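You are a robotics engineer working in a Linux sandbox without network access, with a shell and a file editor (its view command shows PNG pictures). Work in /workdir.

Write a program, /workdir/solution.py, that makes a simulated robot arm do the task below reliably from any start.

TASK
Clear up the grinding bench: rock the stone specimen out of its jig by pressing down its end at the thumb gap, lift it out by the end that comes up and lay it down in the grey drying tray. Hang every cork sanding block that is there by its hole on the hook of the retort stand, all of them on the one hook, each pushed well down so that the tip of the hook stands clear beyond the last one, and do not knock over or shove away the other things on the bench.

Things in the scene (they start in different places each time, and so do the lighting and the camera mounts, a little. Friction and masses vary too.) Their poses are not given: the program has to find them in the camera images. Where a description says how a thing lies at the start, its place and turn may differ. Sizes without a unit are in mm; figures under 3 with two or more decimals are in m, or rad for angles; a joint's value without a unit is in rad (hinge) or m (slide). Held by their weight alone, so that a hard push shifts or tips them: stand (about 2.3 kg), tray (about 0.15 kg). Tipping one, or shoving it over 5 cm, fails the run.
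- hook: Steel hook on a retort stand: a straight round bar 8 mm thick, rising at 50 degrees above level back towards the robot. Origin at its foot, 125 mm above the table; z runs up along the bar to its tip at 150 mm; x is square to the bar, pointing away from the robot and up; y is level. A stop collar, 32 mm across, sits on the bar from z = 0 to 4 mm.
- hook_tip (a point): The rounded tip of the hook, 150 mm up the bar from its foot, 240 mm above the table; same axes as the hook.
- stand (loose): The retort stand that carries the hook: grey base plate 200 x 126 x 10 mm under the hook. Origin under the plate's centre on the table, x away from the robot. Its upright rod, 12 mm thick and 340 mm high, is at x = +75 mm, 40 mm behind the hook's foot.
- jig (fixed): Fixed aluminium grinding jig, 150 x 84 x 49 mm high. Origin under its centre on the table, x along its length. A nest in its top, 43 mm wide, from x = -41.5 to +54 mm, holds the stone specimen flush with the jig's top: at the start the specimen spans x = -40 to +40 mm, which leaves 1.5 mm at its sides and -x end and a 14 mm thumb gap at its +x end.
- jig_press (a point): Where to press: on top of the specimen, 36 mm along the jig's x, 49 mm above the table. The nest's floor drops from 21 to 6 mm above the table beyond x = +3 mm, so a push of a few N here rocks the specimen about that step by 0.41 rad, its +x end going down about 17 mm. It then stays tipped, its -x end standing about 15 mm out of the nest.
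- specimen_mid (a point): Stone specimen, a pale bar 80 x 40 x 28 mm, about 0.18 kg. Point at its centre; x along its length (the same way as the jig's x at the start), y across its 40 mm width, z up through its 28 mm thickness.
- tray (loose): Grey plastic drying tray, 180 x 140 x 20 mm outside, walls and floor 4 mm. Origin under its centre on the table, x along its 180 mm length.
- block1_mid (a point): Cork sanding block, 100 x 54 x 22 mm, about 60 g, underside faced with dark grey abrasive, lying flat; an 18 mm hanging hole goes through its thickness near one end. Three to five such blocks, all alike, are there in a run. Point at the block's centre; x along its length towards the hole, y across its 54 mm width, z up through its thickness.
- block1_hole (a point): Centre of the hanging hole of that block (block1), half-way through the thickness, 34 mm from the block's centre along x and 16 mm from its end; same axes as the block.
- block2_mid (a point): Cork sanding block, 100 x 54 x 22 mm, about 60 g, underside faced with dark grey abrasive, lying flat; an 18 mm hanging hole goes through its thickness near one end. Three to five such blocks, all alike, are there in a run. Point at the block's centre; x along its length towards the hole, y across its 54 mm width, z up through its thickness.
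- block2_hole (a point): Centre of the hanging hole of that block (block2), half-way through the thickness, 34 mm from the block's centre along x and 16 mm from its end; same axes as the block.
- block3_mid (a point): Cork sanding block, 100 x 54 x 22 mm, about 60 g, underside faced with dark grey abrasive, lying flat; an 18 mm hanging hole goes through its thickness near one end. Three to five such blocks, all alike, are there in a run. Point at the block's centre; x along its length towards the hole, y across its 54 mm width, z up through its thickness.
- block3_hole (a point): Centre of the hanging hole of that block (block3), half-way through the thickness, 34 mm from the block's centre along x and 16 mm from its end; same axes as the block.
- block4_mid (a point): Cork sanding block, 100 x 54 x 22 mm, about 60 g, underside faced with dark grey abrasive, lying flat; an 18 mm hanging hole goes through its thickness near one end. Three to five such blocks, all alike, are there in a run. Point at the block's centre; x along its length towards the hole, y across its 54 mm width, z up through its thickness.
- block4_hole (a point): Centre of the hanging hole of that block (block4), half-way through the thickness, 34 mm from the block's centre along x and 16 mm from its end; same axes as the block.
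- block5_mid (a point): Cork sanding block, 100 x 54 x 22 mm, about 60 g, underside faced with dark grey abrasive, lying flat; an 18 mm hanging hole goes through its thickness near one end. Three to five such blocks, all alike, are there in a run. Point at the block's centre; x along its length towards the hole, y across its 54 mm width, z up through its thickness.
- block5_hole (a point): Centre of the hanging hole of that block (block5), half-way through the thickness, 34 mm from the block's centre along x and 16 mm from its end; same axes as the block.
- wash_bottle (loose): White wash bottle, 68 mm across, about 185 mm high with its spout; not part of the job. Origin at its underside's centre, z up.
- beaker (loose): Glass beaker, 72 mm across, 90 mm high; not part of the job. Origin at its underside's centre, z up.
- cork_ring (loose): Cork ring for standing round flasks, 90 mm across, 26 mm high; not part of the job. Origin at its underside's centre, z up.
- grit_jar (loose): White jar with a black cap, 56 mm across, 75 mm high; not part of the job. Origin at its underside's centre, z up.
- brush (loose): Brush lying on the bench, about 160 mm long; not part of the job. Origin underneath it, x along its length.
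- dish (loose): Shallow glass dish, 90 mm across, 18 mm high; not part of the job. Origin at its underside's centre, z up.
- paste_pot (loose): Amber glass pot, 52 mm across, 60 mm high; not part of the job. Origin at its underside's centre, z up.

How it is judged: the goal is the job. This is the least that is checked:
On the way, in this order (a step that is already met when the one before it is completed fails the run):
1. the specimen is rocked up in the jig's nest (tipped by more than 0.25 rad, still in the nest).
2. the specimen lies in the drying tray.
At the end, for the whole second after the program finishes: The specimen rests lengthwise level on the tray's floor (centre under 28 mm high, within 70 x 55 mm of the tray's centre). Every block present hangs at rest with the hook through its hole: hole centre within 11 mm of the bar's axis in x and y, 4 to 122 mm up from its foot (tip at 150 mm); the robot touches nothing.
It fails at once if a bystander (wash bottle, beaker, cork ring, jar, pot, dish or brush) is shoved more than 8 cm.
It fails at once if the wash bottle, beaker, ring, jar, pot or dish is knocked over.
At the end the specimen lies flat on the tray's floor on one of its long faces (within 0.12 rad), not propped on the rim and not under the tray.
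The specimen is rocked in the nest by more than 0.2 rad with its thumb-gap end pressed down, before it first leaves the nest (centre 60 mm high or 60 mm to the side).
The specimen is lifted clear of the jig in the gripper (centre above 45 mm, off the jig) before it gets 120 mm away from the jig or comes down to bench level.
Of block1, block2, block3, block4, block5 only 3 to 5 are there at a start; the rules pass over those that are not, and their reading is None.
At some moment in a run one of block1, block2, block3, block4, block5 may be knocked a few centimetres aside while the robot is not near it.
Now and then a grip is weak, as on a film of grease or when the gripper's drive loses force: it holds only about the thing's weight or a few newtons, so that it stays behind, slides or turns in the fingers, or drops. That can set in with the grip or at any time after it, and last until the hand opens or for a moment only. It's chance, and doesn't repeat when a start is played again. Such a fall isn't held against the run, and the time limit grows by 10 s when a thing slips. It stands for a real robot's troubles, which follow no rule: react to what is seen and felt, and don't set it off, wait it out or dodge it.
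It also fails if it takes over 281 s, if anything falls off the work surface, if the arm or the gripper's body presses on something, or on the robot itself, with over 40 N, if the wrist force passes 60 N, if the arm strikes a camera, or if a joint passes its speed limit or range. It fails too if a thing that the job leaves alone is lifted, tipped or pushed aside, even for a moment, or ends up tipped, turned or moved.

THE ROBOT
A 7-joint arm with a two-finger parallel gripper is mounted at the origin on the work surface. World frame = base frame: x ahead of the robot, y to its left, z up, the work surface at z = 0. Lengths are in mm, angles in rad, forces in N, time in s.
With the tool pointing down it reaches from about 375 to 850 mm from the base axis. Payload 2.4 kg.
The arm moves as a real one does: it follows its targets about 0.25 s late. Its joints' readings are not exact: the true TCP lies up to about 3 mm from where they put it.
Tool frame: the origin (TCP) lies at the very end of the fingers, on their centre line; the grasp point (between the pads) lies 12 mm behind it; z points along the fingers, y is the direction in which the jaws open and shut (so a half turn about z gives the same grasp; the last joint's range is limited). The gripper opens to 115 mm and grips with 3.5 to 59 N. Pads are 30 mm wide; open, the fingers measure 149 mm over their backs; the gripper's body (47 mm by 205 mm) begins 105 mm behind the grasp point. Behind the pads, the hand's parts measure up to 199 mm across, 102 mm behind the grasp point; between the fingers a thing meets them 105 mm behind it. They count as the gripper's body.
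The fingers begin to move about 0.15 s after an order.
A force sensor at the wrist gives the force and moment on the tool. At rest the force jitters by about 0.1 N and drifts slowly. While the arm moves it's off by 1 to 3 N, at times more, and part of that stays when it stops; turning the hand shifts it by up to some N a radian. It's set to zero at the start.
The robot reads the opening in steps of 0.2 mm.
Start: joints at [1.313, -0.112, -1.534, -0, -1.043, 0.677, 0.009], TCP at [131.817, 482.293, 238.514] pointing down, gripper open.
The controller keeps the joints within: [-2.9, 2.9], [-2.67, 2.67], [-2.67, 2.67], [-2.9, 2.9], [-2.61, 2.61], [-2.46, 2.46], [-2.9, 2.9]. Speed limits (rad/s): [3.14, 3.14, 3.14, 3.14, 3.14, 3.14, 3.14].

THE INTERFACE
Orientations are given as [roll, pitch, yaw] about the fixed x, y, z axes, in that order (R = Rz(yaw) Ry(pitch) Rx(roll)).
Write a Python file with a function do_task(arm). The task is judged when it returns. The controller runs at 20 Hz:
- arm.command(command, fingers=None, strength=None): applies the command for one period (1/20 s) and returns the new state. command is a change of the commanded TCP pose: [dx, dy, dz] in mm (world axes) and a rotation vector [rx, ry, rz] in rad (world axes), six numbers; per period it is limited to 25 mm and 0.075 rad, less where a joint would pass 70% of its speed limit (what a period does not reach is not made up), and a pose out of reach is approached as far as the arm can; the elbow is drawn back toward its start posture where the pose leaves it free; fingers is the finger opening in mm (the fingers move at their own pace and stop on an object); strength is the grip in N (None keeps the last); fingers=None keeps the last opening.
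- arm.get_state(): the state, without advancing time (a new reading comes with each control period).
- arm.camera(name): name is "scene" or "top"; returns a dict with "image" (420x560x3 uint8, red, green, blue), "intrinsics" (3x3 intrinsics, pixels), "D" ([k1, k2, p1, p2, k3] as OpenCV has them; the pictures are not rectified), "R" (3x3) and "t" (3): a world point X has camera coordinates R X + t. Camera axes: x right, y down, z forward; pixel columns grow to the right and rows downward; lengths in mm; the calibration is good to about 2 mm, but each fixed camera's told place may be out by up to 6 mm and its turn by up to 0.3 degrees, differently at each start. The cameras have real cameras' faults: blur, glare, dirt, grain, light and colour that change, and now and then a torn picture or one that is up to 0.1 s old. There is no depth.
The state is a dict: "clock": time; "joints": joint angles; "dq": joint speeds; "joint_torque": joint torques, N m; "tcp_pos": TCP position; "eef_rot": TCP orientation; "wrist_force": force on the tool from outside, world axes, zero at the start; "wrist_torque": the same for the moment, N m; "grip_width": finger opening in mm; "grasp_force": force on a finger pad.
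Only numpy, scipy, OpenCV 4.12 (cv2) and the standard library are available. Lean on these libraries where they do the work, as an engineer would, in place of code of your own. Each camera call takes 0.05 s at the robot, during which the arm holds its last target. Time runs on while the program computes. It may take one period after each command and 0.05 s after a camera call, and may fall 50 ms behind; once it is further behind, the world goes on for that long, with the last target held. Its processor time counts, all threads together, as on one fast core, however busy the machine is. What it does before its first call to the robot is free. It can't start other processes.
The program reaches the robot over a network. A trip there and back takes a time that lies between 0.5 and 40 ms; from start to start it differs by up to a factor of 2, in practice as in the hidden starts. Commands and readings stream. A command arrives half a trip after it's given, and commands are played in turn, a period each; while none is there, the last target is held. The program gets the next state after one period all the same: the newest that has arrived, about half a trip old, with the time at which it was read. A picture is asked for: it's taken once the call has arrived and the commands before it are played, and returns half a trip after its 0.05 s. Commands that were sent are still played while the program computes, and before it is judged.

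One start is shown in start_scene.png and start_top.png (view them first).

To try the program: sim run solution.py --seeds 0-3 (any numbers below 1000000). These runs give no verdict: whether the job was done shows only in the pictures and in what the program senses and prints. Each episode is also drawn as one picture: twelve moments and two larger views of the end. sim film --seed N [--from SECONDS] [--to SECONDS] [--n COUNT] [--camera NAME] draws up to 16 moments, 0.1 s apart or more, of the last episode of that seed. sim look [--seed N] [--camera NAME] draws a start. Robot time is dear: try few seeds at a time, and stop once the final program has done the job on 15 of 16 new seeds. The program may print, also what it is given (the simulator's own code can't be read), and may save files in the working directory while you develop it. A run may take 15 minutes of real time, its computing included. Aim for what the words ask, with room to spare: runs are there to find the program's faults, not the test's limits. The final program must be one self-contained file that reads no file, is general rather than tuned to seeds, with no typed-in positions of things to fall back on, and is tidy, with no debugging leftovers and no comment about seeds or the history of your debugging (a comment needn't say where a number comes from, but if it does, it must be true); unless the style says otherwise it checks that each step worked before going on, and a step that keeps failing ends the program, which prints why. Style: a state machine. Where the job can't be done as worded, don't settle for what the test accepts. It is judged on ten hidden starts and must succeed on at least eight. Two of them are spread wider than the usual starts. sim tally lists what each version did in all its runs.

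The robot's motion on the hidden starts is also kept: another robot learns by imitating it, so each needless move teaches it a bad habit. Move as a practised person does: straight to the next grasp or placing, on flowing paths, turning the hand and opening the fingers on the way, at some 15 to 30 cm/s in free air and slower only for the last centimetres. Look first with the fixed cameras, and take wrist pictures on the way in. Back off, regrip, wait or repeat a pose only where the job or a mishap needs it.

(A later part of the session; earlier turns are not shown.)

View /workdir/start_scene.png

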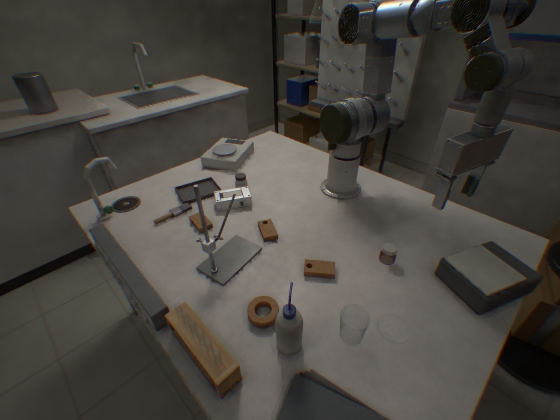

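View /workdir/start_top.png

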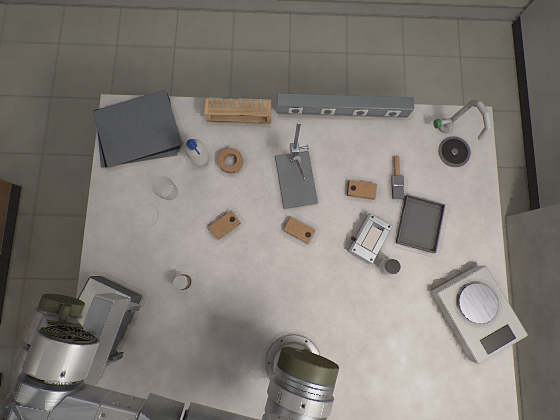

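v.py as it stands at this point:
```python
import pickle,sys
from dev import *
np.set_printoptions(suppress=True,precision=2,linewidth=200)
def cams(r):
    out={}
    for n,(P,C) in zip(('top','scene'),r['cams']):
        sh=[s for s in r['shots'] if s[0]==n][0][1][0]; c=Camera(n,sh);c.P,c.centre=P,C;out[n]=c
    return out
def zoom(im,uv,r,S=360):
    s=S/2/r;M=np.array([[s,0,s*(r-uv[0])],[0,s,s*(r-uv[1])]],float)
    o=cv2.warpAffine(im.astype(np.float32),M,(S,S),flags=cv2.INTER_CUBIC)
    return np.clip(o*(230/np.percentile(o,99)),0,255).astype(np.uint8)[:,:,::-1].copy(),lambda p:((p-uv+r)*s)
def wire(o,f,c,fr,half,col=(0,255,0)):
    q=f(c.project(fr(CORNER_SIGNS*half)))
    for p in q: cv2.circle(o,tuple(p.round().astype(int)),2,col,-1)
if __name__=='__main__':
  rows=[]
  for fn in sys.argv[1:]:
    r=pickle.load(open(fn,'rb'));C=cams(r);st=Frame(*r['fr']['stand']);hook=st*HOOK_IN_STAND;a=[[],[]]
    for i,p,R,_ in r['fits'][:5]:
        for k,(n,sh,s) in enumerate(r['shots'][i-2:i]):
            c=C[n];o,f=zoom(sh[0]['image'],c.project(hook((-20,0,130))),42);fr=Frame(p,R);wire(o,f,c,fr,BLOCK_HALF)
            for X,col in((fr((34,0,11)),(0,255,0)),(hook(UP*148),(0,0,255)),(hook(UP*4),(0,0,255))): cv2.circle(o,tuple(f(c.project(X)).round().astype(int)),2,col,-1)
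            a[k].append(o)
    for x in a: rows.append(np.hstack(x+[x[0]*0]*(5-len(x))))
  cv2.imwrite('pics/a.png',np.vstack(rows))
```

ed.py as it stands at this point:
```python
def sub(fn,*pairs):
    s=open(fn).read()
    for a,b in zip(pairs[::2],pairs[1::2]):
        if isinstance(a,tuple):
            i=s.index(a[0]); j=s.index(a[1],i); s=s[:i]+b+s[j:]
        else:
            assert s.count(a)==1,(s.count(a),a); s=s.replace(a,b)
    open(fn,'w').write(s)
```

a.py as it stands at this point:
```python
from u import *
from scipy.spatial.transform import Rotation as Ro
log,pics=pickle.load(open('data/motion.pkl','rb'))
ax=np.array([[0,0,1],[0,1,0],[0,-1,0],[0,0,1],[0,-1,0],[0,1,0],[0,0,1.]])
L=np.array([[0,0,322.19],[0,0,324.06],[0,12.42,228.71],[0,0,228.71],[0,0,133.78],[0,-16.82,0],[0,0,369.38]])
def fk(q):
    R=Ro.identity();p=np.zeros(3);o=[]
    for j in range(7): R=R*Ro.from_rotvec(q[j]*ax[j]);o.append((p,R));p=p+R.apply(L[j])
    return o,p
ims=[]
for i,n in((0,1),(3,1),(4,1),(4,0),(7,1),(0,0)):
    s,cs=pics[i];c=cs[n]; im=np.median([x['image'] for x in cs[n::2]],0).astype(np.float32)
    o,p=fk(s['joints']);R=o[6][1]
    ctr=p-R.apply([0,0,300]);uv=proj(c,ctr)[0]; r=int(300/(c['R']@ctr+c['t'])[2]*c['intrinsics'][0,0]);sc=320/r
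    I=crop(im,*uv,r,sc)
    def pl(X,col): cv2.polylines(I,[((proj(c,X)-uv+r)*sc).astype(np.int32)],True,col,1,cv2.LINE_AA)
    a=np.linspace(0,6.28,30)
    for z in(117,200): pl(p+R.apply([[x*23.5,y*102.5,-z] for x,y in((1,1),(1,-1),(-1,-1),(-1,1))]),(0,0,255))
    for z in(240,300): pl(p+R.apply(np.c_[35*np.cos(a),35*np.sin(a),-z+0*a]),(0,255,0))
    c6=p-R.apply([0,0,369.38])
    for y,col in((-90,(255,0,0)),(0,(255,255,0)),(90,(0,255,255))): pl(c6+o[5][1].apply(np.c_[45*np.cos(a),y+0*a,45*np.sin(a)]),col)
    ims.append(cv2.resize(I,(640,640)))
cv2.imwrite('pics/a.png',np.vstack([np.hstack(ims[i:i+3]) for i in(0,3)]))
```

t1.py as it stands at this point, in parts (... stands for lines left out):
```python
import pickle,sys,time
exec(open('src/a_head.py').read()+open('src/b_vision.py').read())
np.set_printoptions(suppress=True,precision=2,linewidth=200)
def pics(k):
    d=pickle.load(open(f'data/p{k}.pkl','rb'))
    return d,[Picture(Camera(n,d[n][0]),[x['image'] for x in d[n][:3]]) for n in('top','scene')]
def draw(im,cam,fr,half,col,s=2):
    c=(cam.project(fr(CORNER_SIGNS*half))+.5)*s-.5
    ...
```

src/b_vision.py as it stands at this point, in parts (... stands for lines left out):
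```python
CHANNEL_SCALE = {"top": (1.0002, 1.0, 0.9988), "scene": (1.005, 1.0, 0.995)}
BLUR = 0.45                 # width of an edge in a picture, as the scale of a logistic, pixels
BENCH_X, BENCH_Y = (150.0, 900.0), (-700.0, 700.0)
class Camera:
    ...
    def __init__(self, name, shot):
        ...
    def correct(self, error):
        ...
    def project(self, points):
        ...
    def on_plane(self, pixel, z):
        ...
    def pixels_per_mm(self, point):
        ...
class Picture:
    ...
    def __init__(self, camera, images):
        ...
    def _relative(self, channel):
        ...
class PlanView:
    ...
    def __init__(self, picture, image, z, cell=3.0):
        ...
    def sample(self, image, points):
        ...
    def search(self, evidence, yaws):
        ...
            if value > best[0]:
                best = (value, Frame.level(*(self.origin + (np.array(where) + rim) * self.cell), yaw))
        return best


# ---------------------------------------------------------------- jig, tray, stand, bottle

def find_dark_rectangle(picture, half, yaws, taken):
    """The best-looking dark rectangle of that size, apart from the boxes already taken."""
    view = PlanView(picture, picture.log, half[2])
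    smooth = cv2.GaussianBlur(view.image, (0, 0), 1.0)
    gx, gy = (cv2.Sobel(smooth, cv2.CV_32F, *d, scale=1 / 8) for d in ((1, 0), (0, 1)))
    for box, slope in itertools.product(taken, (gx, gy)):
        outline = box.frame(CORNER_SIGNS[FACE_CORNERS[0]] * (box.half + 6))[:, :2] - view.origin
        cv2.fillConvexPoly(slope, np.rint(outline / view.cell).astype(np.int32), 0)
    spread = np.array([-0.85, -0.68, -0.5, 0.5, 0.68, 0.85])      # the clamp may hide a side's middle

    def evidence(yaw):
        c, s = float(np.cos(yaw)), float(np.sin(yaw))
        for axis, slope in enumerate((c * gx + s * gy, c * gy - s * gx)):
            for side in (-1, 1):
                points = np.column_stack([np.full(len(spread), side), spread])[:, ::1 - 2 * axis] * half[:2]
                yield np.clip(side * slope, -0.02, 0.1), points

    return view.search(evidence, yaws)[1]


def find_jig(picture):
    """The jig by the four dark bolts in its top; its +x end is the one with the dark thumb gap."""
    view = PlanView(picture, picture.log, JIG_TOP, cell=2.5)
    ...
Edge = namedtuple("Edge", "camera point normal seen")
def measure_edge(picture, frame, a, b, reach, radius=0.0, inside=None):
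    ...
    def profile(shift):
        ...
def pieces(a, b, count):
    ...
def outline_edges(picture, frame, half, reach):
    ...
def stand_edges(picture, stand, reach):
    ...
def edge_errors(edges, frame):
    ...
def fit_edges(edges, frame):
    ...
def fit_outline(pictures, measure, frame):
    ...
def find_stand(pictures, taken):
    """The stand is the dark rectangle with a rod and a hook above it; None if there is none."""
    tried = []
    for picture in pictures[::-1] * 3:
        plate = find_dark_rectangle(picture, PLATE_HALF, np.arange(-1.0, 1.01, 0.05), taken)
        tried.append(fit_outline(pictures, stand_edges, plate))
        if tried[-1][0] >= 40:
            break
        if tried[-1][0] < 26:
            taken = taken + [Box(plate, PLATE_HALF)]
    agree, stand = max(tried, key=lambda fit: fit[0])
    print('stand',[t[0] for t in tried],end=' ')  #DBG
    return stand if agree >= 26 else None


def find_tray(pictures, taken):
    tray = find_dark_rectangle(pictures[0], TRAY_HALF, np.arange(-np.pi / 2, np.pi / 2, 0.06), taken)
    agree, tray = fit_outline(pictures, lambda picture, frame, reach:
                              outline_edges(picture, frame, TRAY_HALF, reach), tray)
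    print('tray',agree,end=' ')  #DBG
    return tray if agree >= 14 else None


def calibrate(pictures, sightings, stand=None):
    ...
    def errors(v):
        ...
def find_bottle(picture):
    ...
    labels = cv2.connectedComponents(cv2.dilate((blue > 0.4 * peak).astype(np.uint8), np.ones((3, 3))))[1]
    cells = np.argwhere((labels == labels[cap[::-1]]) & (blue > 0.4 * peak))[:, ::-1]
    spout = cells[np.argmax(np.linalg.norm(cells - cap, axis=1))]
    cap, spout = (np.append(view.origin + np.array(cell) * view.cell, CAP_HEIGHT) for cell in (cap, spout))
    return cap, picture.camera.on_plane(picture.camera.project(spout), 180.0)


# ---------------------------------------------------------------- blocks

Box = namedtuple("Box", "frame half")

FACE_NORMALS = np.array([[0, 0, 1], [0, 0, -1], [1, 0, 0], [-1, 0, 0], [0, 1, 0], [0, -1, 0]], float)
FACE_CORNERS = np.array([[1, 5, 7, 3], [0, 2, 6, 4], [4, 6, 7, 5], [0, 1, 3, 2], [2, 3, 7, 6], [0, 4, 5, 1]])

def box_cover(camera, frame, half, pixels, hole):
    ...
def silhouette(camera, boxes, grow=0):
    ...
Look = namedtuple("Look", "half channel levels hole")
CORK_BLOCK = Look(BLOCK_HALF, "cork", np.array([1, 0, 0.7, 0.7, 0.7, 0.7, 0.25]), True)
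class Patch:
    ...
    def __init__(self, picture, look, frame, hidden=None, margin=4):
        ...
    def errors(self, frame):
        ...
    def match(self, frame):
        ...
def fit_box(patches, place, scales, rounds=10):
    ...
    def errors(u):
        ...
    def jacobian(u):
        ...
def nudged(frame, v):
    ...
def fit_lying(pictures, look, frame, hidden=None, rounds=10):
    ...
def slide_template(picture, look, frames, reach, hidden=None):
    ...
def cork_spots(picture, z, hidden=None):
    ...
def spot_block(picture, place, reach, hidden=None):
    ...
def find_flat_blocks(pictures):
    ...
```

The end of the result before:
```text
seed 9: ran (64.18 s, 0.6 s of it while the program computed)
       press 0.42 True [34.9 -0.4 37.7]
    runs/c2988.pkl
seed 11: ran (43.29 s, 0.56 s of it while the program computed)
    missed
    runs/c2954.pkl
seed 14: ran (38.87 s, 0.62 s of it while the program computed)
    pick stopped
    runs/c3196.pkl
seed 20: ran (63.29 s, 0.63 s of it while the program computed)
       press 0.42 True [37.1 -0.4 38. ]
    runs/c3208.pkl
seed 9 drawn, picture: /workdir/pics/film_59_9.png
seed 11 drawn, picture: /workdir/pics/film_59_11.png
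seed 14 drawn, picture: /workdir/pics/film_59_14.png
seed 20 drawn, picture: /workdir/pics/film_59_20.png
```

```bash
cd /workdir; cat > w.py <<'E'
from v import *
import glob
ims=[]
for fn in sorted(glob.glob('runs/c*.pkl')):
    r=pickle.load(open(fn,'rb'))
    for tag,sh,bl,h in r['shots']:
        a=np.median([x['image'] for x in sh[0][1]],0)[130:330,170:470];b=np.median([x['image'] for x in sh[1][1]],0)[140:340,140:440]
        o=np.hstack([a*220/np.percentile(a,98),b*220/np.percentile(b,98)]).clip(0,255).astype(np.uint8)[:,:,::-1];o=cv2.resize(o,None,fx=1.6,fy=1.6,interpolation=cv2.INTER_CUBIC);cv2.putText(o,fn[5:10]+tag,(5,25),0,.8,(0,255,255),2);ims.append(o)
ims+=[ims[0]*0]*(len(ims)%2)
cv2.imwrite('pics/a.png',np.vstack([np.hstack(ims[i:i+2]) for i in range(0,len(ims),2)]))
E
python3 w.py
```

View /workdir/pics/a.png

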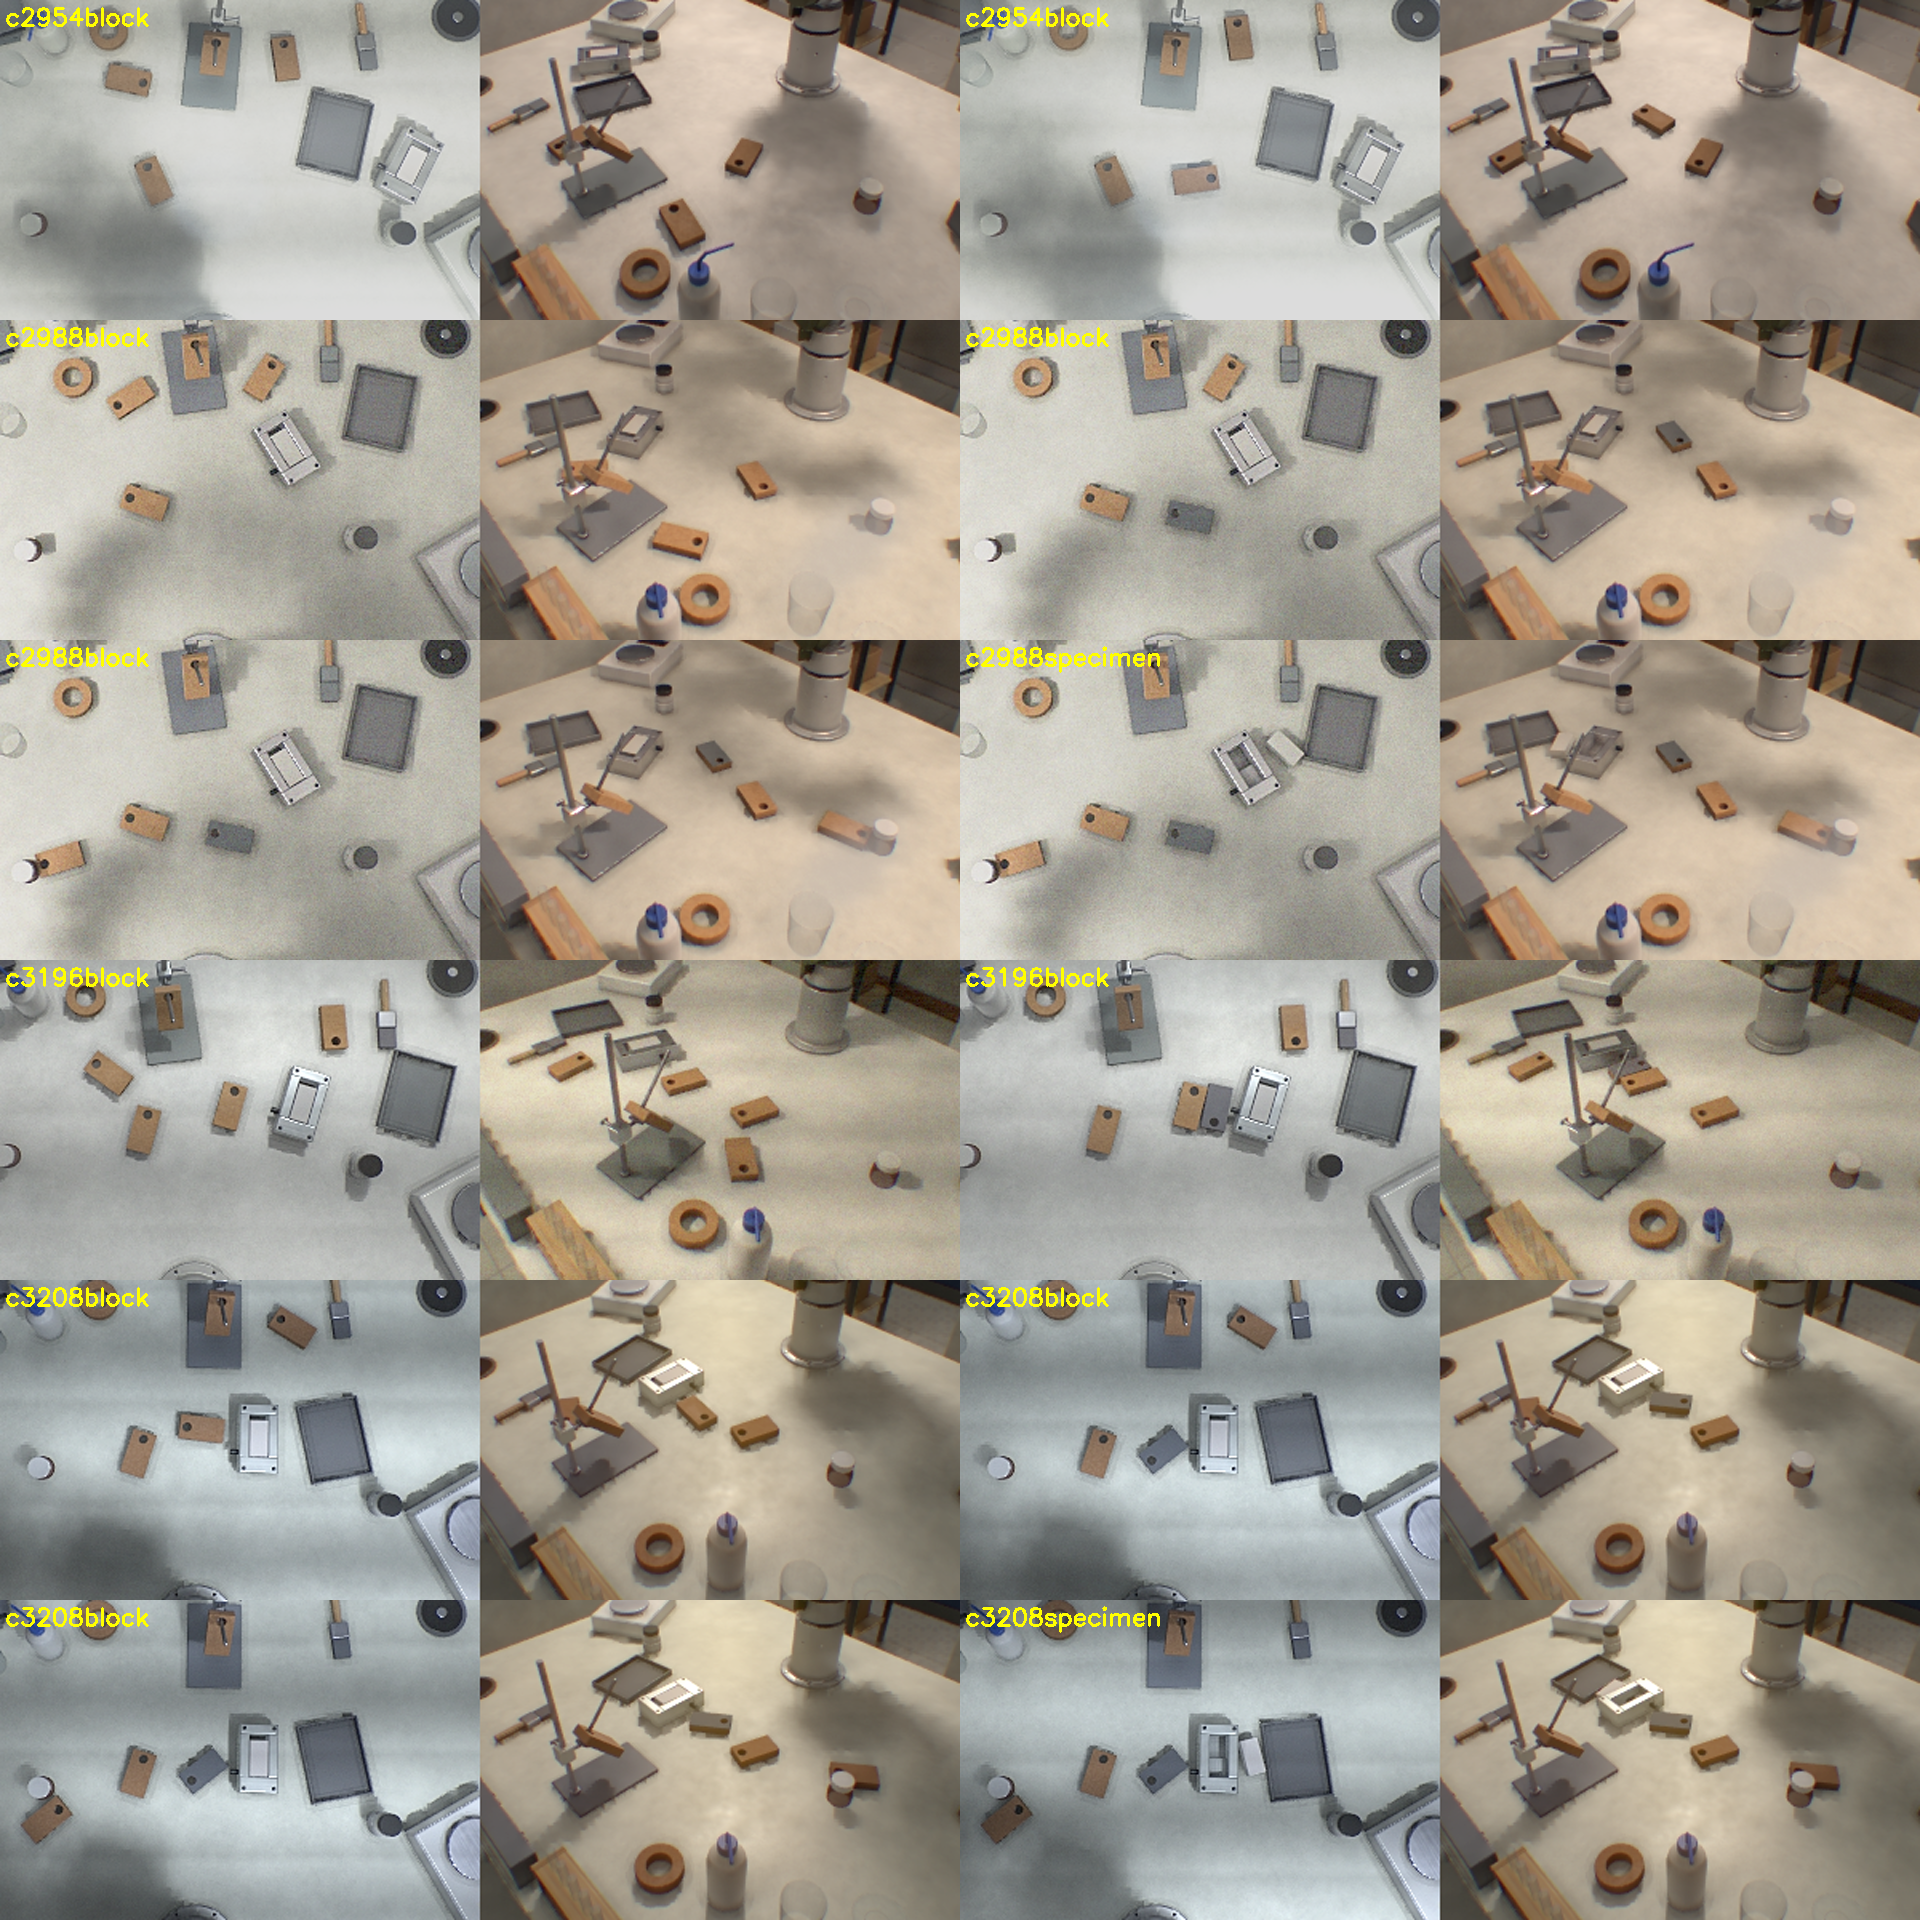

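```bash
cd /workdir; python3 - <<'E'
s=open('src/b_vision.py').read()
a=s.index("# ---------------------------------------------------------------- blocks")
s=s[:a]+'''def find_clutter(picture, known):
    """Places on the bench where an outline shows that belongs to none of the known boxes."""
    smooth = cv2.GaussianBlur(picture.log, (0, 0), 1.3)
    slope = cv2.magnitude(*(cv2.Sobel(smooth, cv2.CV_32F, *d, scale=1 / 8) for d in ((1, 0), (0, 1))))
    slope[silhouette(picture.camera, known, 6)] = 0
    view = PlanView(picture, slope, 20.0)
    cells = cv2.dilate(view.image, np.ones((2, 2), np.uint8))[::2, ::2]
    return view.origin + 2 * view.cell * np.argwhere(cells > 0.012 + 2.5 * np.median(view.image))[:, ::-1]


# ---------------------------------------------------------------- blocks and specimen

FACE_NORMALS = np.array([[0, 0, 1], [0, 0, -1], [1, 0, 0], [-1, 0, 0], [0, 1, 0], [0, -1, 0]], float)
FACE_CORNERS = np.array([[1, 5, 7, 3], [0, 2, 6, 4], [4, 6, 7, 5], [0, 1, 3, 2], [2, 3, 7, 6], [0, 4, 5, 1]])

# How a box shows in a picture: for each channel, the usual level of its six faces and of its hole.
Look = namedtuple("Look", "cork shade hole")
CORK_UP = Look(np.array([1, 0, 0.7, 0.7, 0.7, 0.7, 0.25]), np.array([0.6, 0.45, 0.45, 0.45, 0.45, 0.45, 0.25]), True)
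ABRASIVE_UP = Look(CORK_UP.cork[[1, 0, 2, 3, 4, 5, 6]], CORK_UP.shade[[1, 0, 2, 3, 4, 5, 6]], True)
STONE = Look(None, np.array([1.1, 0.8, 0.8, 0.8, 0.8, 0.8, 0]), False)
Box = namedtuple("Box", "frame half look", defaults=[None])


def box_cover(camera, box, pixels):
    """The share of each pixel that each face of a box covers; last, that of the hole's mouth."""
    frame, half, look = box
    eye = frame.inverse()(camera.centre)
    facing = np.flatnonzero(FACE_NORMALS @ eye > np.abs(FACE_NORMALS) @ half)
    quads = camera.project(frame(CORNER_SIGNS * half))[FACE_CORNERS[facing]]
    sides = np.roll(quads, -1, 1) - quads
    inward = sides[..., ::-1] * [1, -1] / (np.linalg.norm(sides, axis=2, keepdims=True) * BLUR + 1e-9)
    within = expit((inward @ pixels.T - (inward * quads).sum(2, keepdims=True)).astype(np.float32))
    cover = np.zeros((7, len(pixels)), np.float32)
    cover[facing] = np.prod(np.maximum(within[:, :2] + within[:, 2:] - 1, 0), axis=1)
    if look.hole and facing[0] < 2:
        mouth = np.array([HOLE_X, 0, half[2] * np.sign(eye[2])]) + HOLE_RADIUS * np.diag([1, 1, 0])
        x, y, centre = camera.project(frame(mouth))
        away = pixels - centre + 1e-3
        radii = np.linalg.norm(away @ np.linalg.pinv(np.array([x - centre, y - centre])), axis=1)
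        cover[6] = cover[facing[0]] * expit(np.linalg.norm(away, axis=1) * (1 / (radii + 1e-9) - 1) / BLUR)
        cover[facing[0]] -= cover[6]
    return cover


def silhouette(camera, boxes, grow=0):
    mask = np.zeros(camera.size[::-1], np.uint8)
    for box in boxes:
        corners = np.rint(camera.project(box.frame(CORNER_SIGNS * box.half))).astype(np.int32)
        cv2.fillConvexPoly(mask, cv2.convexHull(corners), 1)
    return cv2.dilate(mask, np.ones((2 * grow + 1,) * 2, np.uint8)) > 0


class Change:
    """A picture less the first one from its camera, out of which the blocks have been painted."""

    def __init__(self, picture, first, blocks):
        self.camera = picture.camera
        gone = silhouette(self.camera, blocks, 5)
        self.before = {"cork": np.where(gone, 0, first.cork), "shade": np.where(gone, 1, first.shade)}
        self.cork = picture.cork - self.before["cork"]
        self.shade = picture.shade - self.before["shade"]
        self.shade -= np.median(self.shade, axis=1, keepdims=True)        # flicker comes in bands


class Patch:
    """The pixels around a box in one channel of a picture, to be compared with a drawing of the box."""

    def __init__(self, picture, box, hidden=None, channel="cork"):
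        self.camera, self.box, self.levels = picture.camera, box, getattr(box.look, channel)
        mask = silhouette(self.camera, [box], 4)
        if hidden is not None:
            mask &= ~hidden
        self.pixels = np.argwhere(mask)[:, ::-1].astype(float)
        self.ramps = (self.pixels - self.camera.project(box.frame.p)).T / 12       # glare fades a box unevenly
        self.values = getattr(picture, channel)[mask]
        if isinstance(picture, Change):
            self.before, self.unit = picture.before[channel][mask], {"cork": 0.12, "shade": 0.25}[channel]
        else:
            self.before, self.unit = 0.0, max(self.values.std(), 0.03) if mask.any() else 1.0
        self.variation = np.var(self.values / self.unit) * len(self.values) if mask.any() else 0.0
        self.contrast = 0.0

    def errors(self, frame):
        """Drawing less picture. The faces' levels are fitted, and drawn towards the usual ones."""
        cover = box_cover(self.camera, self.box._replace(frame=frame), self.pixels)
        usual = self.levels @ cover
        terms = np.vstack([cover, usual, usual * self.ramps, np.ones(len(usual))])
        wanted = self.values + self.before * cover.sum(0)
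        weights = np.linalg.solve(terms @ terms.T + np.diag([6.0] * 7 + [1e-3, 8.0, 8.0, 1e-3]), terms @ wanted)
        self.contrast = weights[7]
        return (weights @ terms - wanted) / self.unit

    def explained(self, frame):
        """How much of the patch's variation the drawing accounts for."""
        left = np.sum(self.errors(frame) ** 2)
        return self.variation - left if self.contrast > 0.05 else 0.0

    def match(self, frame):
        return self.explained(frame) / max(self.variation, 1.0)


def fit_box(patches, place, scales, rounds=10):
    """Fit the numbers v of the pose place(v), from zero; scales says how far each is expected to go."""
    def errors(u):
        frame = place(u * scales)
        return np.concatenate([patch.errors(frame) for patch in patches] + [0.3 * u])

    def jacobian(u):
        here = errors(u)
        return np.column_stack([(errors(u + step) - here) / 0.02 for step in 0.02 * np.eye(len(u))])

    scales = np.array(scales, float)
    fit = least_squares(errors, np.zeros(len(scales)), jacobian, loss="soft_l1", f_scale=0.35,
                        max_nfev=rounds, xtol=3e-3, ftol=1e-3)
    return fit.x * scales


def nudged(frame, v):
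    """The frame shifted by v[:2] over the bench and turned by v[2] about the vertical."""
    return Frame(frame.p + [v[0], v[1], 0], turn(z=v[2]) @ frame.R)


def fit_lying(picture, block, hidden=None, rounds=10):
    """Refine the level pose of a block. Returns how well it matches, and the block."""
    patch = Patch(picture, block, hidden)
    frame = nudged(block.frame, fit_box([patch], lambda v: nudged(block.frame, v), (8, 8, 0.2), rounds))
    return patch.match(frame), block._replace(frame=frame)


def slide_drawing(camera, image, levels, box, turns, reach, method=cv2.TM_CCOEFF_NORMED):
    """Slide drawings of a box, turned about the vertical, by up to reach mm; the best score and box."""
    scale = camera.pixels_per_mm(box.frame.p)
    size, slack = int(np.linalg.norm(box.half) * scale) + 5, int(reach * scale) + 1
    middle = camera.project(box.frame.p)
    window = cv2.getRectSubPix(image.astype(np.float32), (2 * (size + slack) + 1,) * 2, tuple(np.rint(middle)))
    pixels = np.mgrid[-size:size + 1, -size:size + 1][::-1].reshape(2, -1).T + np.rint(middle)
    best = (-np.inf, box)
    for angle in turns:
        frame = nudged(box.frame, (0, 0, angle))
        drawing = (levels @ box_cover(camera, box._replace(frame=frame), pixels)).reshape(2 * size + 1, -1)
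        _, score, _, where = cv2.minMaxLoc(cv2.matchTemplate(window, drawing.astype(np.float32), method))
        if score > best[0]:
            best = (score, box._replace(frame=Frame(camera.on_plane(middle + where - slack, frame.p[2]), frame.R)))
    return best


HALF_CIRCLE = np.arange(0, np.pi, np.pi / 10)
HALF_TURN = Frame(R=turn(z=np.pi))


def spot_block(picture, place, reach, hidden=None):
    """The block lying cork side up that best fits one picture near a place: its match, and the block."""
    block = Box(Frame((*place[:2], BLOCK_HALF[2])), BLOCK_HALF, CORK_UP._replace(hole=False))
    image = picture.cork if hidden is None else picture.cork * ~hidden
    score, block = slide_drawing(picture.camera, image, CORK_UP.cork, block, HALF_CIRCLE, reach)
    if score < 0.55:
        return 0.0, block
    block = fit_lying(picture, block, hidden, rounds=5)[1]._replace(look=CORK_UP)
    frame = max((block.frame, block.frame * HALF_TURN), key=Patch(picture, block, hidden).match)
    return fit_lying(picture, block._replace(frame=frame), hidden, rounds=6)


def cork_spots(picture):
    """Centres of the cork-coloured areas within reach that are wide enough to be a block."""
    view = PlanView(picture, picture.cork / (picture.shade + 0.3), 2 * BLOCK_HALF[2])
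    mask = (cv2.GaussianBlur(view.image, (0, 0), 1.5) > 0.11).astype(np.uint8)
    depth = cv2.distanceTransform(mask, cv2.DIST_L2, 3) * view.cell
    spots = []
    while len(spots) < 20:
        _, thickness, _, where = cv2.minMaxLoc(depth)
        if thickness < 10:
            break
        spots.append(view.origin + np.array(where) * view.cell)
        cv2.circle(depth, where, int(52 / view.cell), 0, -1)
    return [spot for spot in spots if np.hypot(*spot) < 850]


def find_flat_blocks(pictures):
    """Each block's (match, block) in either picture, before the cameras have been made to agree."""
    pairs = []
    for first in (0, 1):
        seen, other = pictures[first], pictures[1 - first]
        for spot in cork_spots(seen):
            known = np.array([pair[first][1].frame.p[:2] for pair in pairs] + [[0, 0]])
            if np.linalg.norm(known - spot, axis=1).min() < 50:
                continue
            match, block = spot_block(seen, spot, 30)
            if match < 0.4 or np.linalg.norm(known - block.frame.p[:2], axis=1).min() < 45:
                continue
            second = fit_lying(other, slide_drawing(other.camera, other.cork, CORK_UP.cork, block, [0], 22)[1])
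            print('%d:%.2f/%.2f' % (first, match, second[0]), end=' ')  #DBG
            if max(match, second[0]) > 0.88:
                pairs.append([(match, block), second][::1 - 2 * first])
    return pairs


def find_fallen(changes, hidden, rests, place):
    """Find a box that has come to lie near a place, in one of the ways that rests lists.

    Returns the share of the change around it that it accounts for, and the box.
    """
    channels = ["shade"] if rests[0].look.cork is None else ["cork", "shade"]

    def patches(box):
        return [Patch(change, box, hidden[change.camera], channel) for change in changes for channel in channels]

    def worth(box):
        return sum(patch.explained(box.frame) for patch in patches(box))

    def refined(box, rounds):
        def pose(v):
            return Frame(box.frame.p + v[:3], turn(*v[3:]) @ box.frame.R)
        return box._replace(frame=pose(fit_box(patches(box), pose, (8, 8, 4, 0.05, 0.05, 0.2), rounds)))

    seeds = []
    for rest, change in itertools.product(rests, changes):
        camera, look = change.camera, rest.look
        image, levels = ((change.cork, look.cork) if look is CORK_UP else
                         (change.shade, look.shade - (1 if look.hole else 0.8)))
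        box = slide_drawing(camera, image * ~hidden[camera], levels, rest._replace(frame=rest.frame.moved(place)),
                            HALF_CIRCLE, 260, cv2.TM_CCOEFF)[1]
        pixel = camera.project(box.frame.p)
        seeds.append(max((box._replace(frame=Frame(camera.on_plane(pixel, rest.frame.p[2] + under), box.frame.R))
                          for under in (0, 10, 22, JIG_TOP)), key=worth))
    seeds = [refined(box, 6) for box in sorted(seeds, key=worth)[-4:]]
    box = refined(max(seeds, key=worth), 8)
    if box.look.hole:
        box = max((box._replace(frame=box.frame * ends, look=look) for ends in (Frame(), HALF_TURN)
                   for look in (CORK_UP, ABRASIVE_UP)), key=worth)
        box = refined(box, 6)
    return worth(box) / max(sum(patch.variation for patch in patches(box)), 60.0), box


def resting(half, look, order):
    """A box on the bench at the origin, its axes reordered so that the last is upright."""
    return Box(Frame(UP * half[order[2]]), half[list(order)], look)


BLOCK_RESTS = [resting(BLOCK_HALF, look, (0, 1, 2)) for look in (CORK_UP, ABRASIVE_UP)] + [
    Box(Frame(UP * height, R), BLOCK_HALF, CORK_UP)
    for height, R in ((BLOCK_HALF[1], turn(x=np.pi / 2)), (BLOCK_HALF[0], turn(y=np.pi / 2)))]
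SPECIMEN_RESTS = [resting(SPECIMEN_HALF, STONE, order) for order in ((0, 1, 2), (0, 2, 1), (1, 2, 0))]
'''
open('src/b_vision.py','w').write(s)
E
cat > t4.py <<'E'
import pickle,sys,time,glob
exec(open('src/a_head.py').read()+open('src/b_vision.py').read())
np.set_printoptions(suppress=True,precision=2,linewidth=200)
import v
def cams(r):
    out={}
    for (n,sh,_),(P,C) in zip(r['first'],r['cams']):
        c=Camera(n,sh[0]);c.P,c.centre=P,C;out[n]=c
    return out
ims=[]
for fn in sorted(glob.glob('runs/c*.pkl')):
    r=pickle.load(open(fn,'rb'));C=cams(r);mk=lambda S:[Picture(C[n],[x['image'] for x in sh]) for n,sh,_ in S]
    first=mk(r['first']);B=lambda l:[Box(Frame(*x),BLOCK_HALF) for x in l];hook=Frame(*r['fr']['stand'])*HOOK_IN_STAND;jig=Frame(*r['fr']['jig']);tray=Frame(*r['fr']['tray']);got=[]
    for k,(tag,sh,bl,h) in enumerate(r['shots']):
        ch=[Change(p,f,B(r['blocks'])) for p,f in zip(mk(sh),first)]
        known=B(bl)+got+[Box(hook*Frame(UP*18,turn(y=-d))*Frame((-34,0,0)),BLOCK_HALF) for d in(0,.4)]+[Box(jig*Frame((6,0,49)),np.array([48,21,0.]))]
        hid={c:silhouette(c,known,1) for c in C.values()};t=time.process_time()
        m,b=find_fallen(ch,hid,BLOCK_RESTS if tag=='block' else SPECIMEN_RESTS,np.array([*[(330,120),(330,-60),(250,330),(250,-250)][k],0]) if tag=='block' else (jig.p+tray.p)/2)
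        got.append(b);print(fn,tag,round(m,2),b.frame.p,b.frame.R[2],b.half,b.look is ABRASIVE_UP,round(time.process_time()-t,2))
        m2,b2=find_fallen(ch,{c:silhouette(c,known+[b],2) for c in C.values()},BLOCK_RESTS if tag=='block' else SPECIMEN_RESTS,b.frame.p*[1,1,0]);print('      none:',round(m2,2))
        for n,s,_ in sh:
            c=C[n];o,f=v.zoom(s[0]['image'],c.project(b.frame.p),28,300);v.wire(o,f,c,b.frame,b.half);cv2.circle(o,tuple(f(c.project(b.frame((34,0,11)))).astype(int)),3,(0,0,255),-1);ims.append(o)
ims+=[ims[0]*0]*(-len(ims)%6)
cv2.imwrite('pics/a.png',np.vstack([np.hstack(ims[i:i+6]) for i in range(0,len(ims),6)]))
E
export OMP_NUM_THREADS=1 OPENBLAS_NUM_THREADS=1; python3 t4.py
```

View /workdir/pics/a.png

```text
runs/c2954.pkl block 0.93 [376.73 124.2   10.96] [-0.01 -0.01  1.  ] [50. 27. 11.] False 0.53
      none: 0.47
runs/c2954.pkl block 0.89 [377.13 -60.42  11.28] [ 0.01 -0.06  1.  ] [50. 27. 11.] False 0.49
      none: 0.37
runs/c2988.pkl block 0.91 [379.75 130.97  11.07] [-0.    0.04  1.  ] [50. 27. 11.] False 0.49
      none: 0.31
runs/c2988.pkl block 0.85 [343.42 -58.67   9.76] [0.01 0.03 1.  ] [50. 27. 11.] True 0.52
      none: 0.37
runs/c2988.pkl block 0.89 [304.3  318.58  11.14] [-0.    0.03  1.  ] [50. 27. 11.] False 0.56
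      none: 0.37
runs/c2988.pkl specimen 0.36 [710.39 -92.17   2.07] [-0.18  0.52  0.84] [40. 14. 20.] False 0.19
      none: 0.56
runs/c3196.pkl block 0.93 [377.22 122.92  10.38] [ 0.   -0.03  1.  ] [50. 27. 11.] False 0.55
      none: 0.38
runs/c3196.pkl block 0.73 [ 430.99 -128.75    8.86] [ 0.07 -0.01  1.  ] [50. 27. 11.] True 0.54
      none: 0.42
runs/c3208.pkl block 0.91 [377.29 122.92   9.36] [-0.02 -0.06  1.  ] [50. 27. 11.] False 0.57
      none: 0.83
runs/c3208.pkl block 0.66 [383.67 -20.83  13.74] [-0.02  0.12  0.99] [50. 27. 11.] True 0.57
      none: 0.61
runs/c3208.pkl block 0.79 [276.55 324.16   7.89] [ 0.04 -0.1   0.99] [50. 27. 11.] False 0.58
      none: 0.7
runs/c3208.pkl specimen 0.6 [ 418.12 -217.62   26.57] [0.28 0.09 0.96] [40. 20. 14.] False 0.21
      none: 0.66
```

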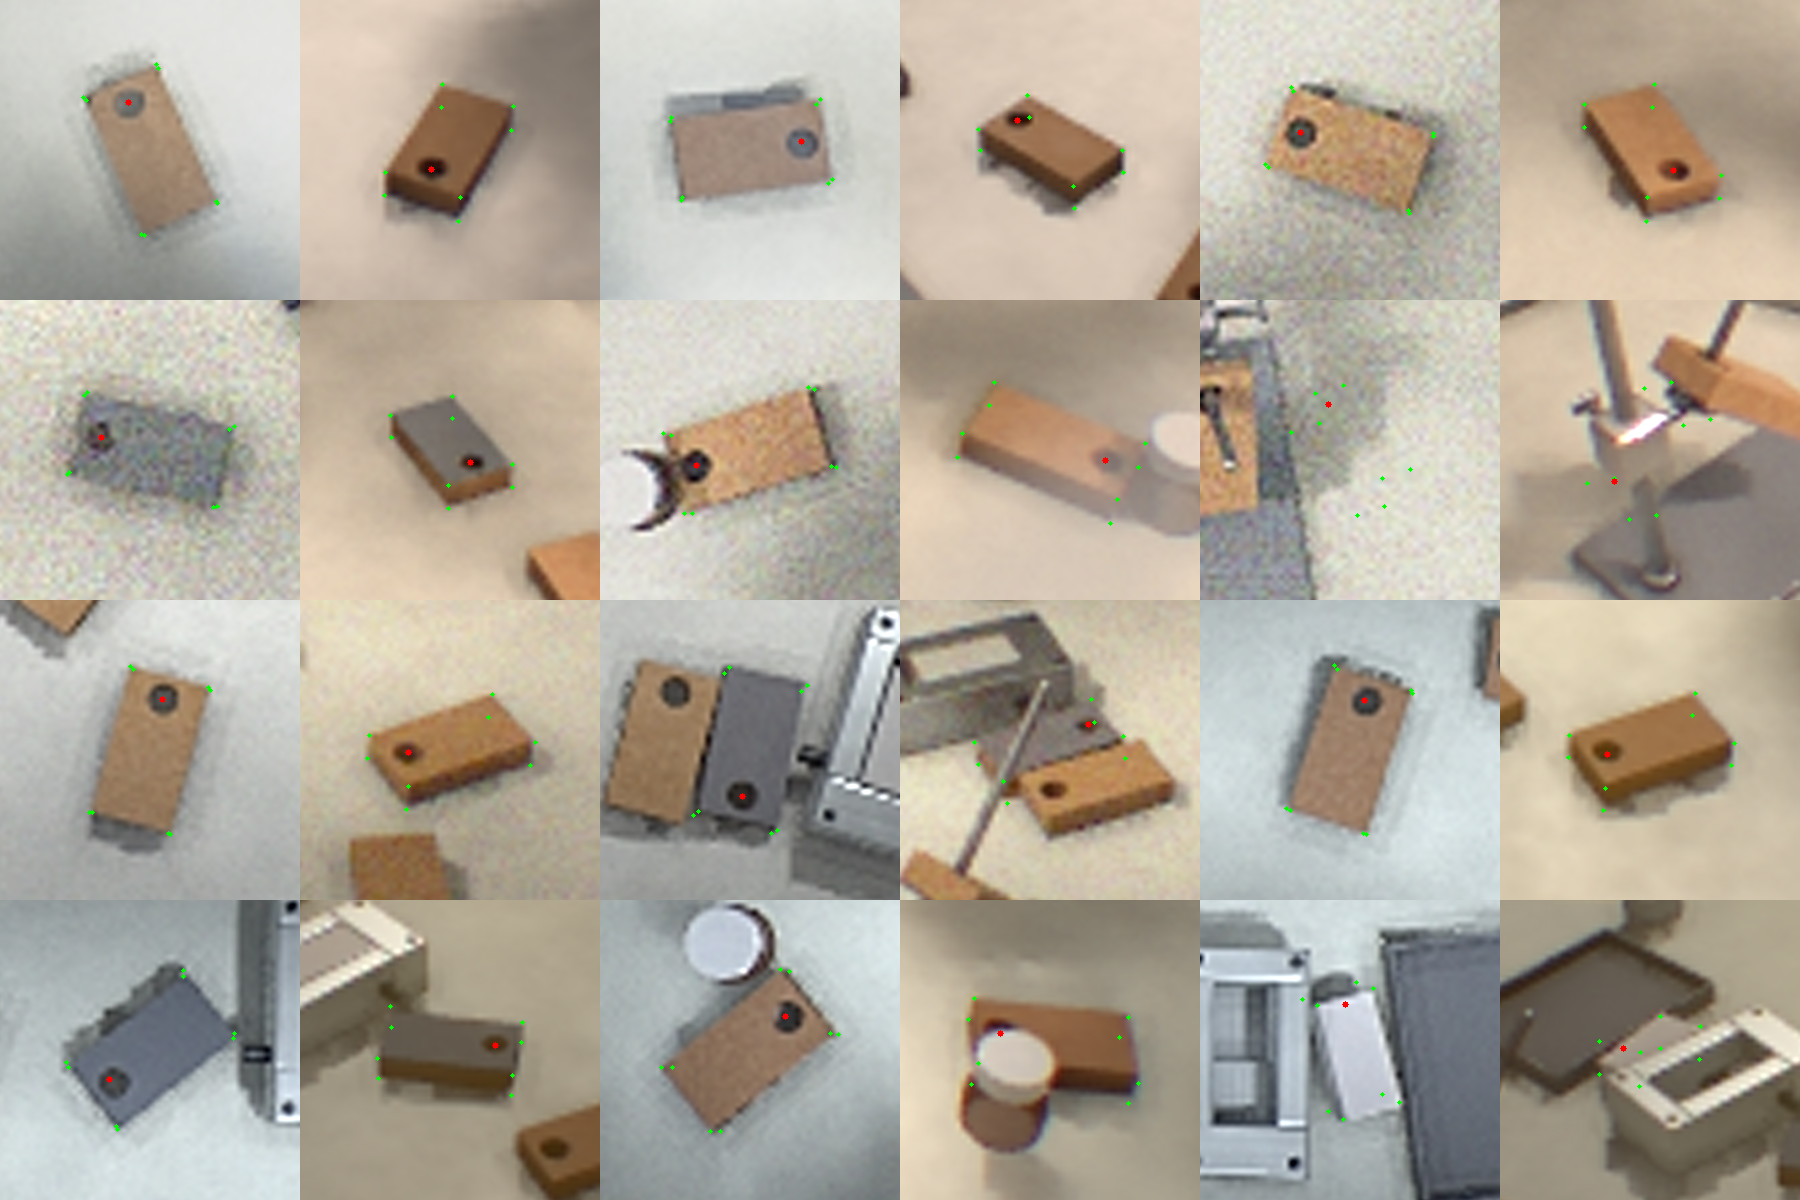

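```bash
cd /workdir; python3 - <<'E'
from ed import sub
sub('src/b_vision.py',
('def find_dark_rectangle','    smooth = '),'''def find_dark_rectangle(view, half, yaws, taken):
    """The best-looking dark rectangle of that size, apart from the boxes already taken: score and pose."""
''','    return view.search(evidence, yaws)[1]','    return view.search(evidence, yaws)',
'''        plate = find_dark_rectangle(picture, PLATE_HALF, np.arange(-1.0, 1.01, 0.05), taken)
''','''        view = PlanView(picture, picture.log, PLATE_HALF[2])
        plate = find_dark_rectangle(view, PLATE_HALF, np.arange(-1.0, 1.01, 0.05), taken)[1]
''',
'''    tray = find_dark_rectangle(pictures[0], TRAY_HALF, np.arange(-np.pi / 2, np.pi / 2, 0.06), taken)
''','''    view = PlanView(pictures[0], pictures[0].log, TRAY_HALF[2])
    tray = find_dark_rectangle(view, TRAY_HALF, np.arange(-np.pi / 2, np.pi / 2, 0.06), taken)[1]
''',
'''STONE = Look(None, np.array([1.1, 0.8, 0.8, 0.8, 0.8, 0.8, 0]), False)
''','')
s=open('src/b_vision.py').read()
s=s[:s.index('def find_fallen')]+'''BLOCK_RESTS = [Box(Frame(UP * BLOCK_HALF[2]), BLOCK_HALF, CORK_UP),
               Box(Frame(UP * BLOCK_HALF[2]), BLOCK_HALF, ABRASIVE_UP),
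               Box(Frame(UP * BLOCK_HALF[1], turn(x=np.pi / 2)), BLOCK_HALF, CORK_UP),
               Box(Frame(UP * BLOCK_HALF[0], turn(y=np.pi / 2)), BLOCK_HALF, CORK_UP)]
SUPPORTS = (0.0, 2 * PLATE_HALF[2], 2 * BLOCK_HALF[2], JIG_TOP)


def find_fallen_block(changes, hidden, place):
    """A block that has newly come to lie near a place, any way up: how well it fits, and the block."""
    def patches(box):
        return [Patch(change, box, hidden[change.camera], channel)
                for change in changes for channel in ("cork", "shade")]

    def worth(box):
        return sum(patch.explained(box.frame) for patch in patches(box))

    def refined(box, tilt=0.05):
        def pose(v):
            return Frame(box.frame.p + v[:3], turn(*v[3:]) @ box.frame.R)
        return box._replace(frame=pose(fit_box(patches(box), pose, (8, 8, 4, tilt, tilt, 0.2), 7)))

    guesses = []
    for rest, change in itertools.product(BLOCK_RESTS, changes):
        camera = change.camera
        image, levels = (change.cork, rest.look.cork) if rest.look is CORK_UP else (change.shade, rest.look.shade - 1)
        box = slide_drawing(camera, image * ~hidden[camera], levels, rest._replace(frame=rest.frame.moved(place)),
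                            HALF_CIRCLE, 300, cv2.TM_CCOEFF)[1]
        pixel = camera.project(box.frame.p)
        guesses.append(max((box._replace(frame=Frame(camera.on_plane(pixel, rest.frame.p[2] + under), box.frame.R))
                            for under in SUPPORTS), key=worth))
    box = max((refined(box) for box in sorted(guesses, key=worth)[-4:]), key=worth)
    box = refined(max((Box(box.frame * ends, BLOCK_HALF, look) for ends in (Frame(), HALF_TURN)
                       for look in (CORK_UP, ABRASIVE_UP)), key=worth))
    if box.frame.R[2, 2] > np.cos(0.16):
        box = refined(box._replace(frame=Frame(box.frame.p, turn(z=box.frame.yaw))), tilt=1e-6)
        if box.frame.p[2] < BLOCK_HALF[2] + 4.5:
            box = box._replace(frame=Frame(changes[0].camera.on_plane(changes[0].camera.project(box.frame.p),
                                                                      BLOCK_HALF[2]), box.frame.R))
    return worth(box) / max(sum(patch.variation for patch in patches(box)), 600.0), box


def find_fallen_specimen(picture, change, taken, support):
    """The specimen as a pale rectangle that was not there at first; None if there is none.

    support(point) is the height of what it would lie on there.
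    """
    found = []
    for order in ([0, 1, 2], [0, 2, 1], [1, 2, 0]):
        half = SPECIMEN_HALF[order]
        view, avoid = PlanView(picture, -picture.log, 2 * half[2], cell=2.5), list(taken)
        before = PlanView(picture, -change.before["shade"], 2 * half[2], cell=2.5)
        for _ in range(3):
            score, frame = find_dark_rectangle(view, half, np.arange(-np.pi / 2, np.pi / 2, 0.1), avoid)
            inner, outer = (frame(CORNER_SIGNS[::2] * (half + rim)) for rim in (-5, 5))
            print('   spec', half, round(score, 3), frame.p, np.round(before.sample(before.image, outer) - before.sample(before.image, inner), 2))  #DBG
            avoid.append(Box(frame, half))
            found.append((score, frame, half))
'''
open('src/b_vision.py','w').write(s)
E
cat > t5.py <<'E'
exec(open('t4.py').read().split('ims=[]')[0])
for fn in sorted(glob.glob('runs/c*.pkl')):
    r=pickle.load(open(fn,'rb'));C=cams(r);mk=lambda S:[Picture(C[n],[x['image'] for x in sh]) for n,sh,_ in S]
    first=mk(r['first']);B=lambda l:[Box(Frame(*x),BLOCK_HALF) for x in l];jig=Frame(*r['fr']['jig']);tray=Frame(*r['fr']['tray'])
    tag,sh,bl,h=r['shots'][-1];p=mk(sh)[0];ch=Change(p,first[0],B(r['blocks']));print(fn,tag,jig.p,tray.p)
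    for nm,im in(('abs',-p.log),('chg',-ch.shade)):
      for order in ([0, 1, 2], [0, 2, 1], [1, 2, 0]):
        half=SPECIMEN_HALF[order];view=PlanView(p,im,2*half[2],2.5);av=[Box(jig*Frame((6,0,0)),np.array([44,18,0]))];o=[]
        for _ in range(3):
            s,f=find_dark_rectangle(view,half,np.arange(-1.57,1.57,.1),av);av.append(Box(f,half));o.append('%.3f %s %.1f'%(s,f.p[:2].round(),f.yaw))
        print('  ',nm,half,o)
E
export OMP_NUM_THREADS=1 OPENBLAS_NUM_THREADS=1; python3 t5.py
```

```text
runs/c2954.pkl block [ 405.99 -442.38    0.  ] [ 483.17 -288.82    0.  ]
   abs [40. 20. 14.] ['0.226 [ 405. -370.] 0.2', '0.174 [ 292. -452.] 1.3', '0.159 [700. 370.] 1.2']
   abs [40. 14. 20.] ['0.188 [ 488. -382.] 0.2', '0.188 [ 360. -355.] 0.5', '0.183 [ 308. -455.] 1.1']
   abs [20. 14. 40.] ['0.287 [ 440. -350.] 0.2', '0.272 [718. -22.] 0.1', '0.248 [282. 382.] -1.6']
   chg [40. 20. 14.] ['0.112 [742. -90.] 0.9', '0.105 [ 612. -172.] 0.9', '0.088 [ 698. -185.] 1.1']
   chg [40. 14. 20.] ['0.107 [ 618. -212.] 0.1', '0.099 [ 695. -138.] -0.6', '0.096 [732. -18.] -0.3']
   chg [20. 14. 40.] ['0.159 [702. -12.] -0.4', '0.100 [720. -40.] 1.1', '0.099 [648.  -2.] 0.0']
runs/c2988.pkl specimen [ 492.41 -189.27    0.  ] [ 584.49 -412.74    0.  ]
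   abs [40. 20. 14.] ['0.426 [ 538. -282.] 0.8', '0.244 [700.   5.] -0.5', '0.243 [ 602. -300.] 0.6']
   abs [40. 14. 20.] ['0.337 [ 535. -278.] 1.0', '0.290 [ 438. -212.] -1.1', '0.223 [692.   5.] -0.6']
   abs [20. 14. 40.] ['0.358 [655. 262.] 1.5', '0.315 [ 745. -560.] -0.7', '0.297 [ 512. -280.] -0.1']
   chg [40. 20. 14.] ['0.424 [ 538. -280.] 0.8', '0.218 [305. 310.] -1.3', '0.190 [700.   5.] -0.5']
   chg [40. 14. 20.] ['0.275 [ 535. -278.] 1.0', '0.144 [318. 310.] -1.1', '0.141 [770.   0.] -0.5']
   chg [20. 14. 40.] ['0.317 [295. 335.] 1.0', '0.298 [750.  12.] 0.1', '0.244 [ 510. -282.] -1.3']
runs/c3196.pkl block [ 440.45 -225.      0.  ] [ 466.1  -487.76    0.  ]
   abs [40. 20. 14.] ['0.238 [ 405. -138.] 1.4', '0.215 [ 352. -422.] -1.5', '0.196 [668. 465.] 1.3']
   abs [40. 14. 20.] ['0.287 [ 612. -415.] -0.1', '0.279 [670. 465.] 0.9', '0.231 [ 352. -418.] -1.3']
   abs [20. 14. 40.] ['0.372 [640. 255.] 0.0', '0.293 [312. 410.] -1.3', '0.285 [665. 440.] -0.6']
   chg [40. 20. 14.] ['0.137 [418. -78.] 0.4', '0.125 [718.  82.] 0.1', '0.081 [ 620. -315.] -1.2']
   chg [40. 14. 20.] ['0.166 [660.  80.] 0.0', '0.096 [ 620. -312.] -1.1', '0.090 [ 682. -300.] -1.2']
   chg [20. 14. 40.] ['0.198 [688.  80.] 0.1', '0.124 [ 672. -305.] -1.1', '0.116 [728.  82.] -1.4']
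runs/c3208.pkl specimen [ 409.99 -142.61    0.  ] [ 410.11 -319.49    0.  ]
   abs [40. 20. 14.] ['0.472 [ 415. -222.] 0.3', '0.234 [ 375. -172.] -0.7', '0.226 [335. 350.] -0.6']
   abs [40. 14. 20.] ['0.313 [ 415. -220.] 0.1', '0.247 [ 348. -142.] -1.6', '0.206 [ 465. -140.] -1.3']
   abs [20. 14. 40.] ['0.392 [345. 330.] -1.6', '0.332 [ 430. -208.] -0.9', '0.313 [ 395. -215.] -0.4']
   chg [40. 20. 14.] ['0.455 [ 415. -228.] 0.2', '0.168 [442.  22.] 0.3', '0.141 [ 460. -205.] -0.6']
   chg [40. 14. 20.] ['0.278 [ 415. -222.] 0.4', '0.211 [ 478. -362.] 0.5', '0.186 [452. -50.] 0.5']
   chg [20. 14. 40.] ['0.315 [ 465. -222.] 0.7', '0.274 [ 428. -208.] 1.0', '0.288 [ 392. -218.] -0.4']
```

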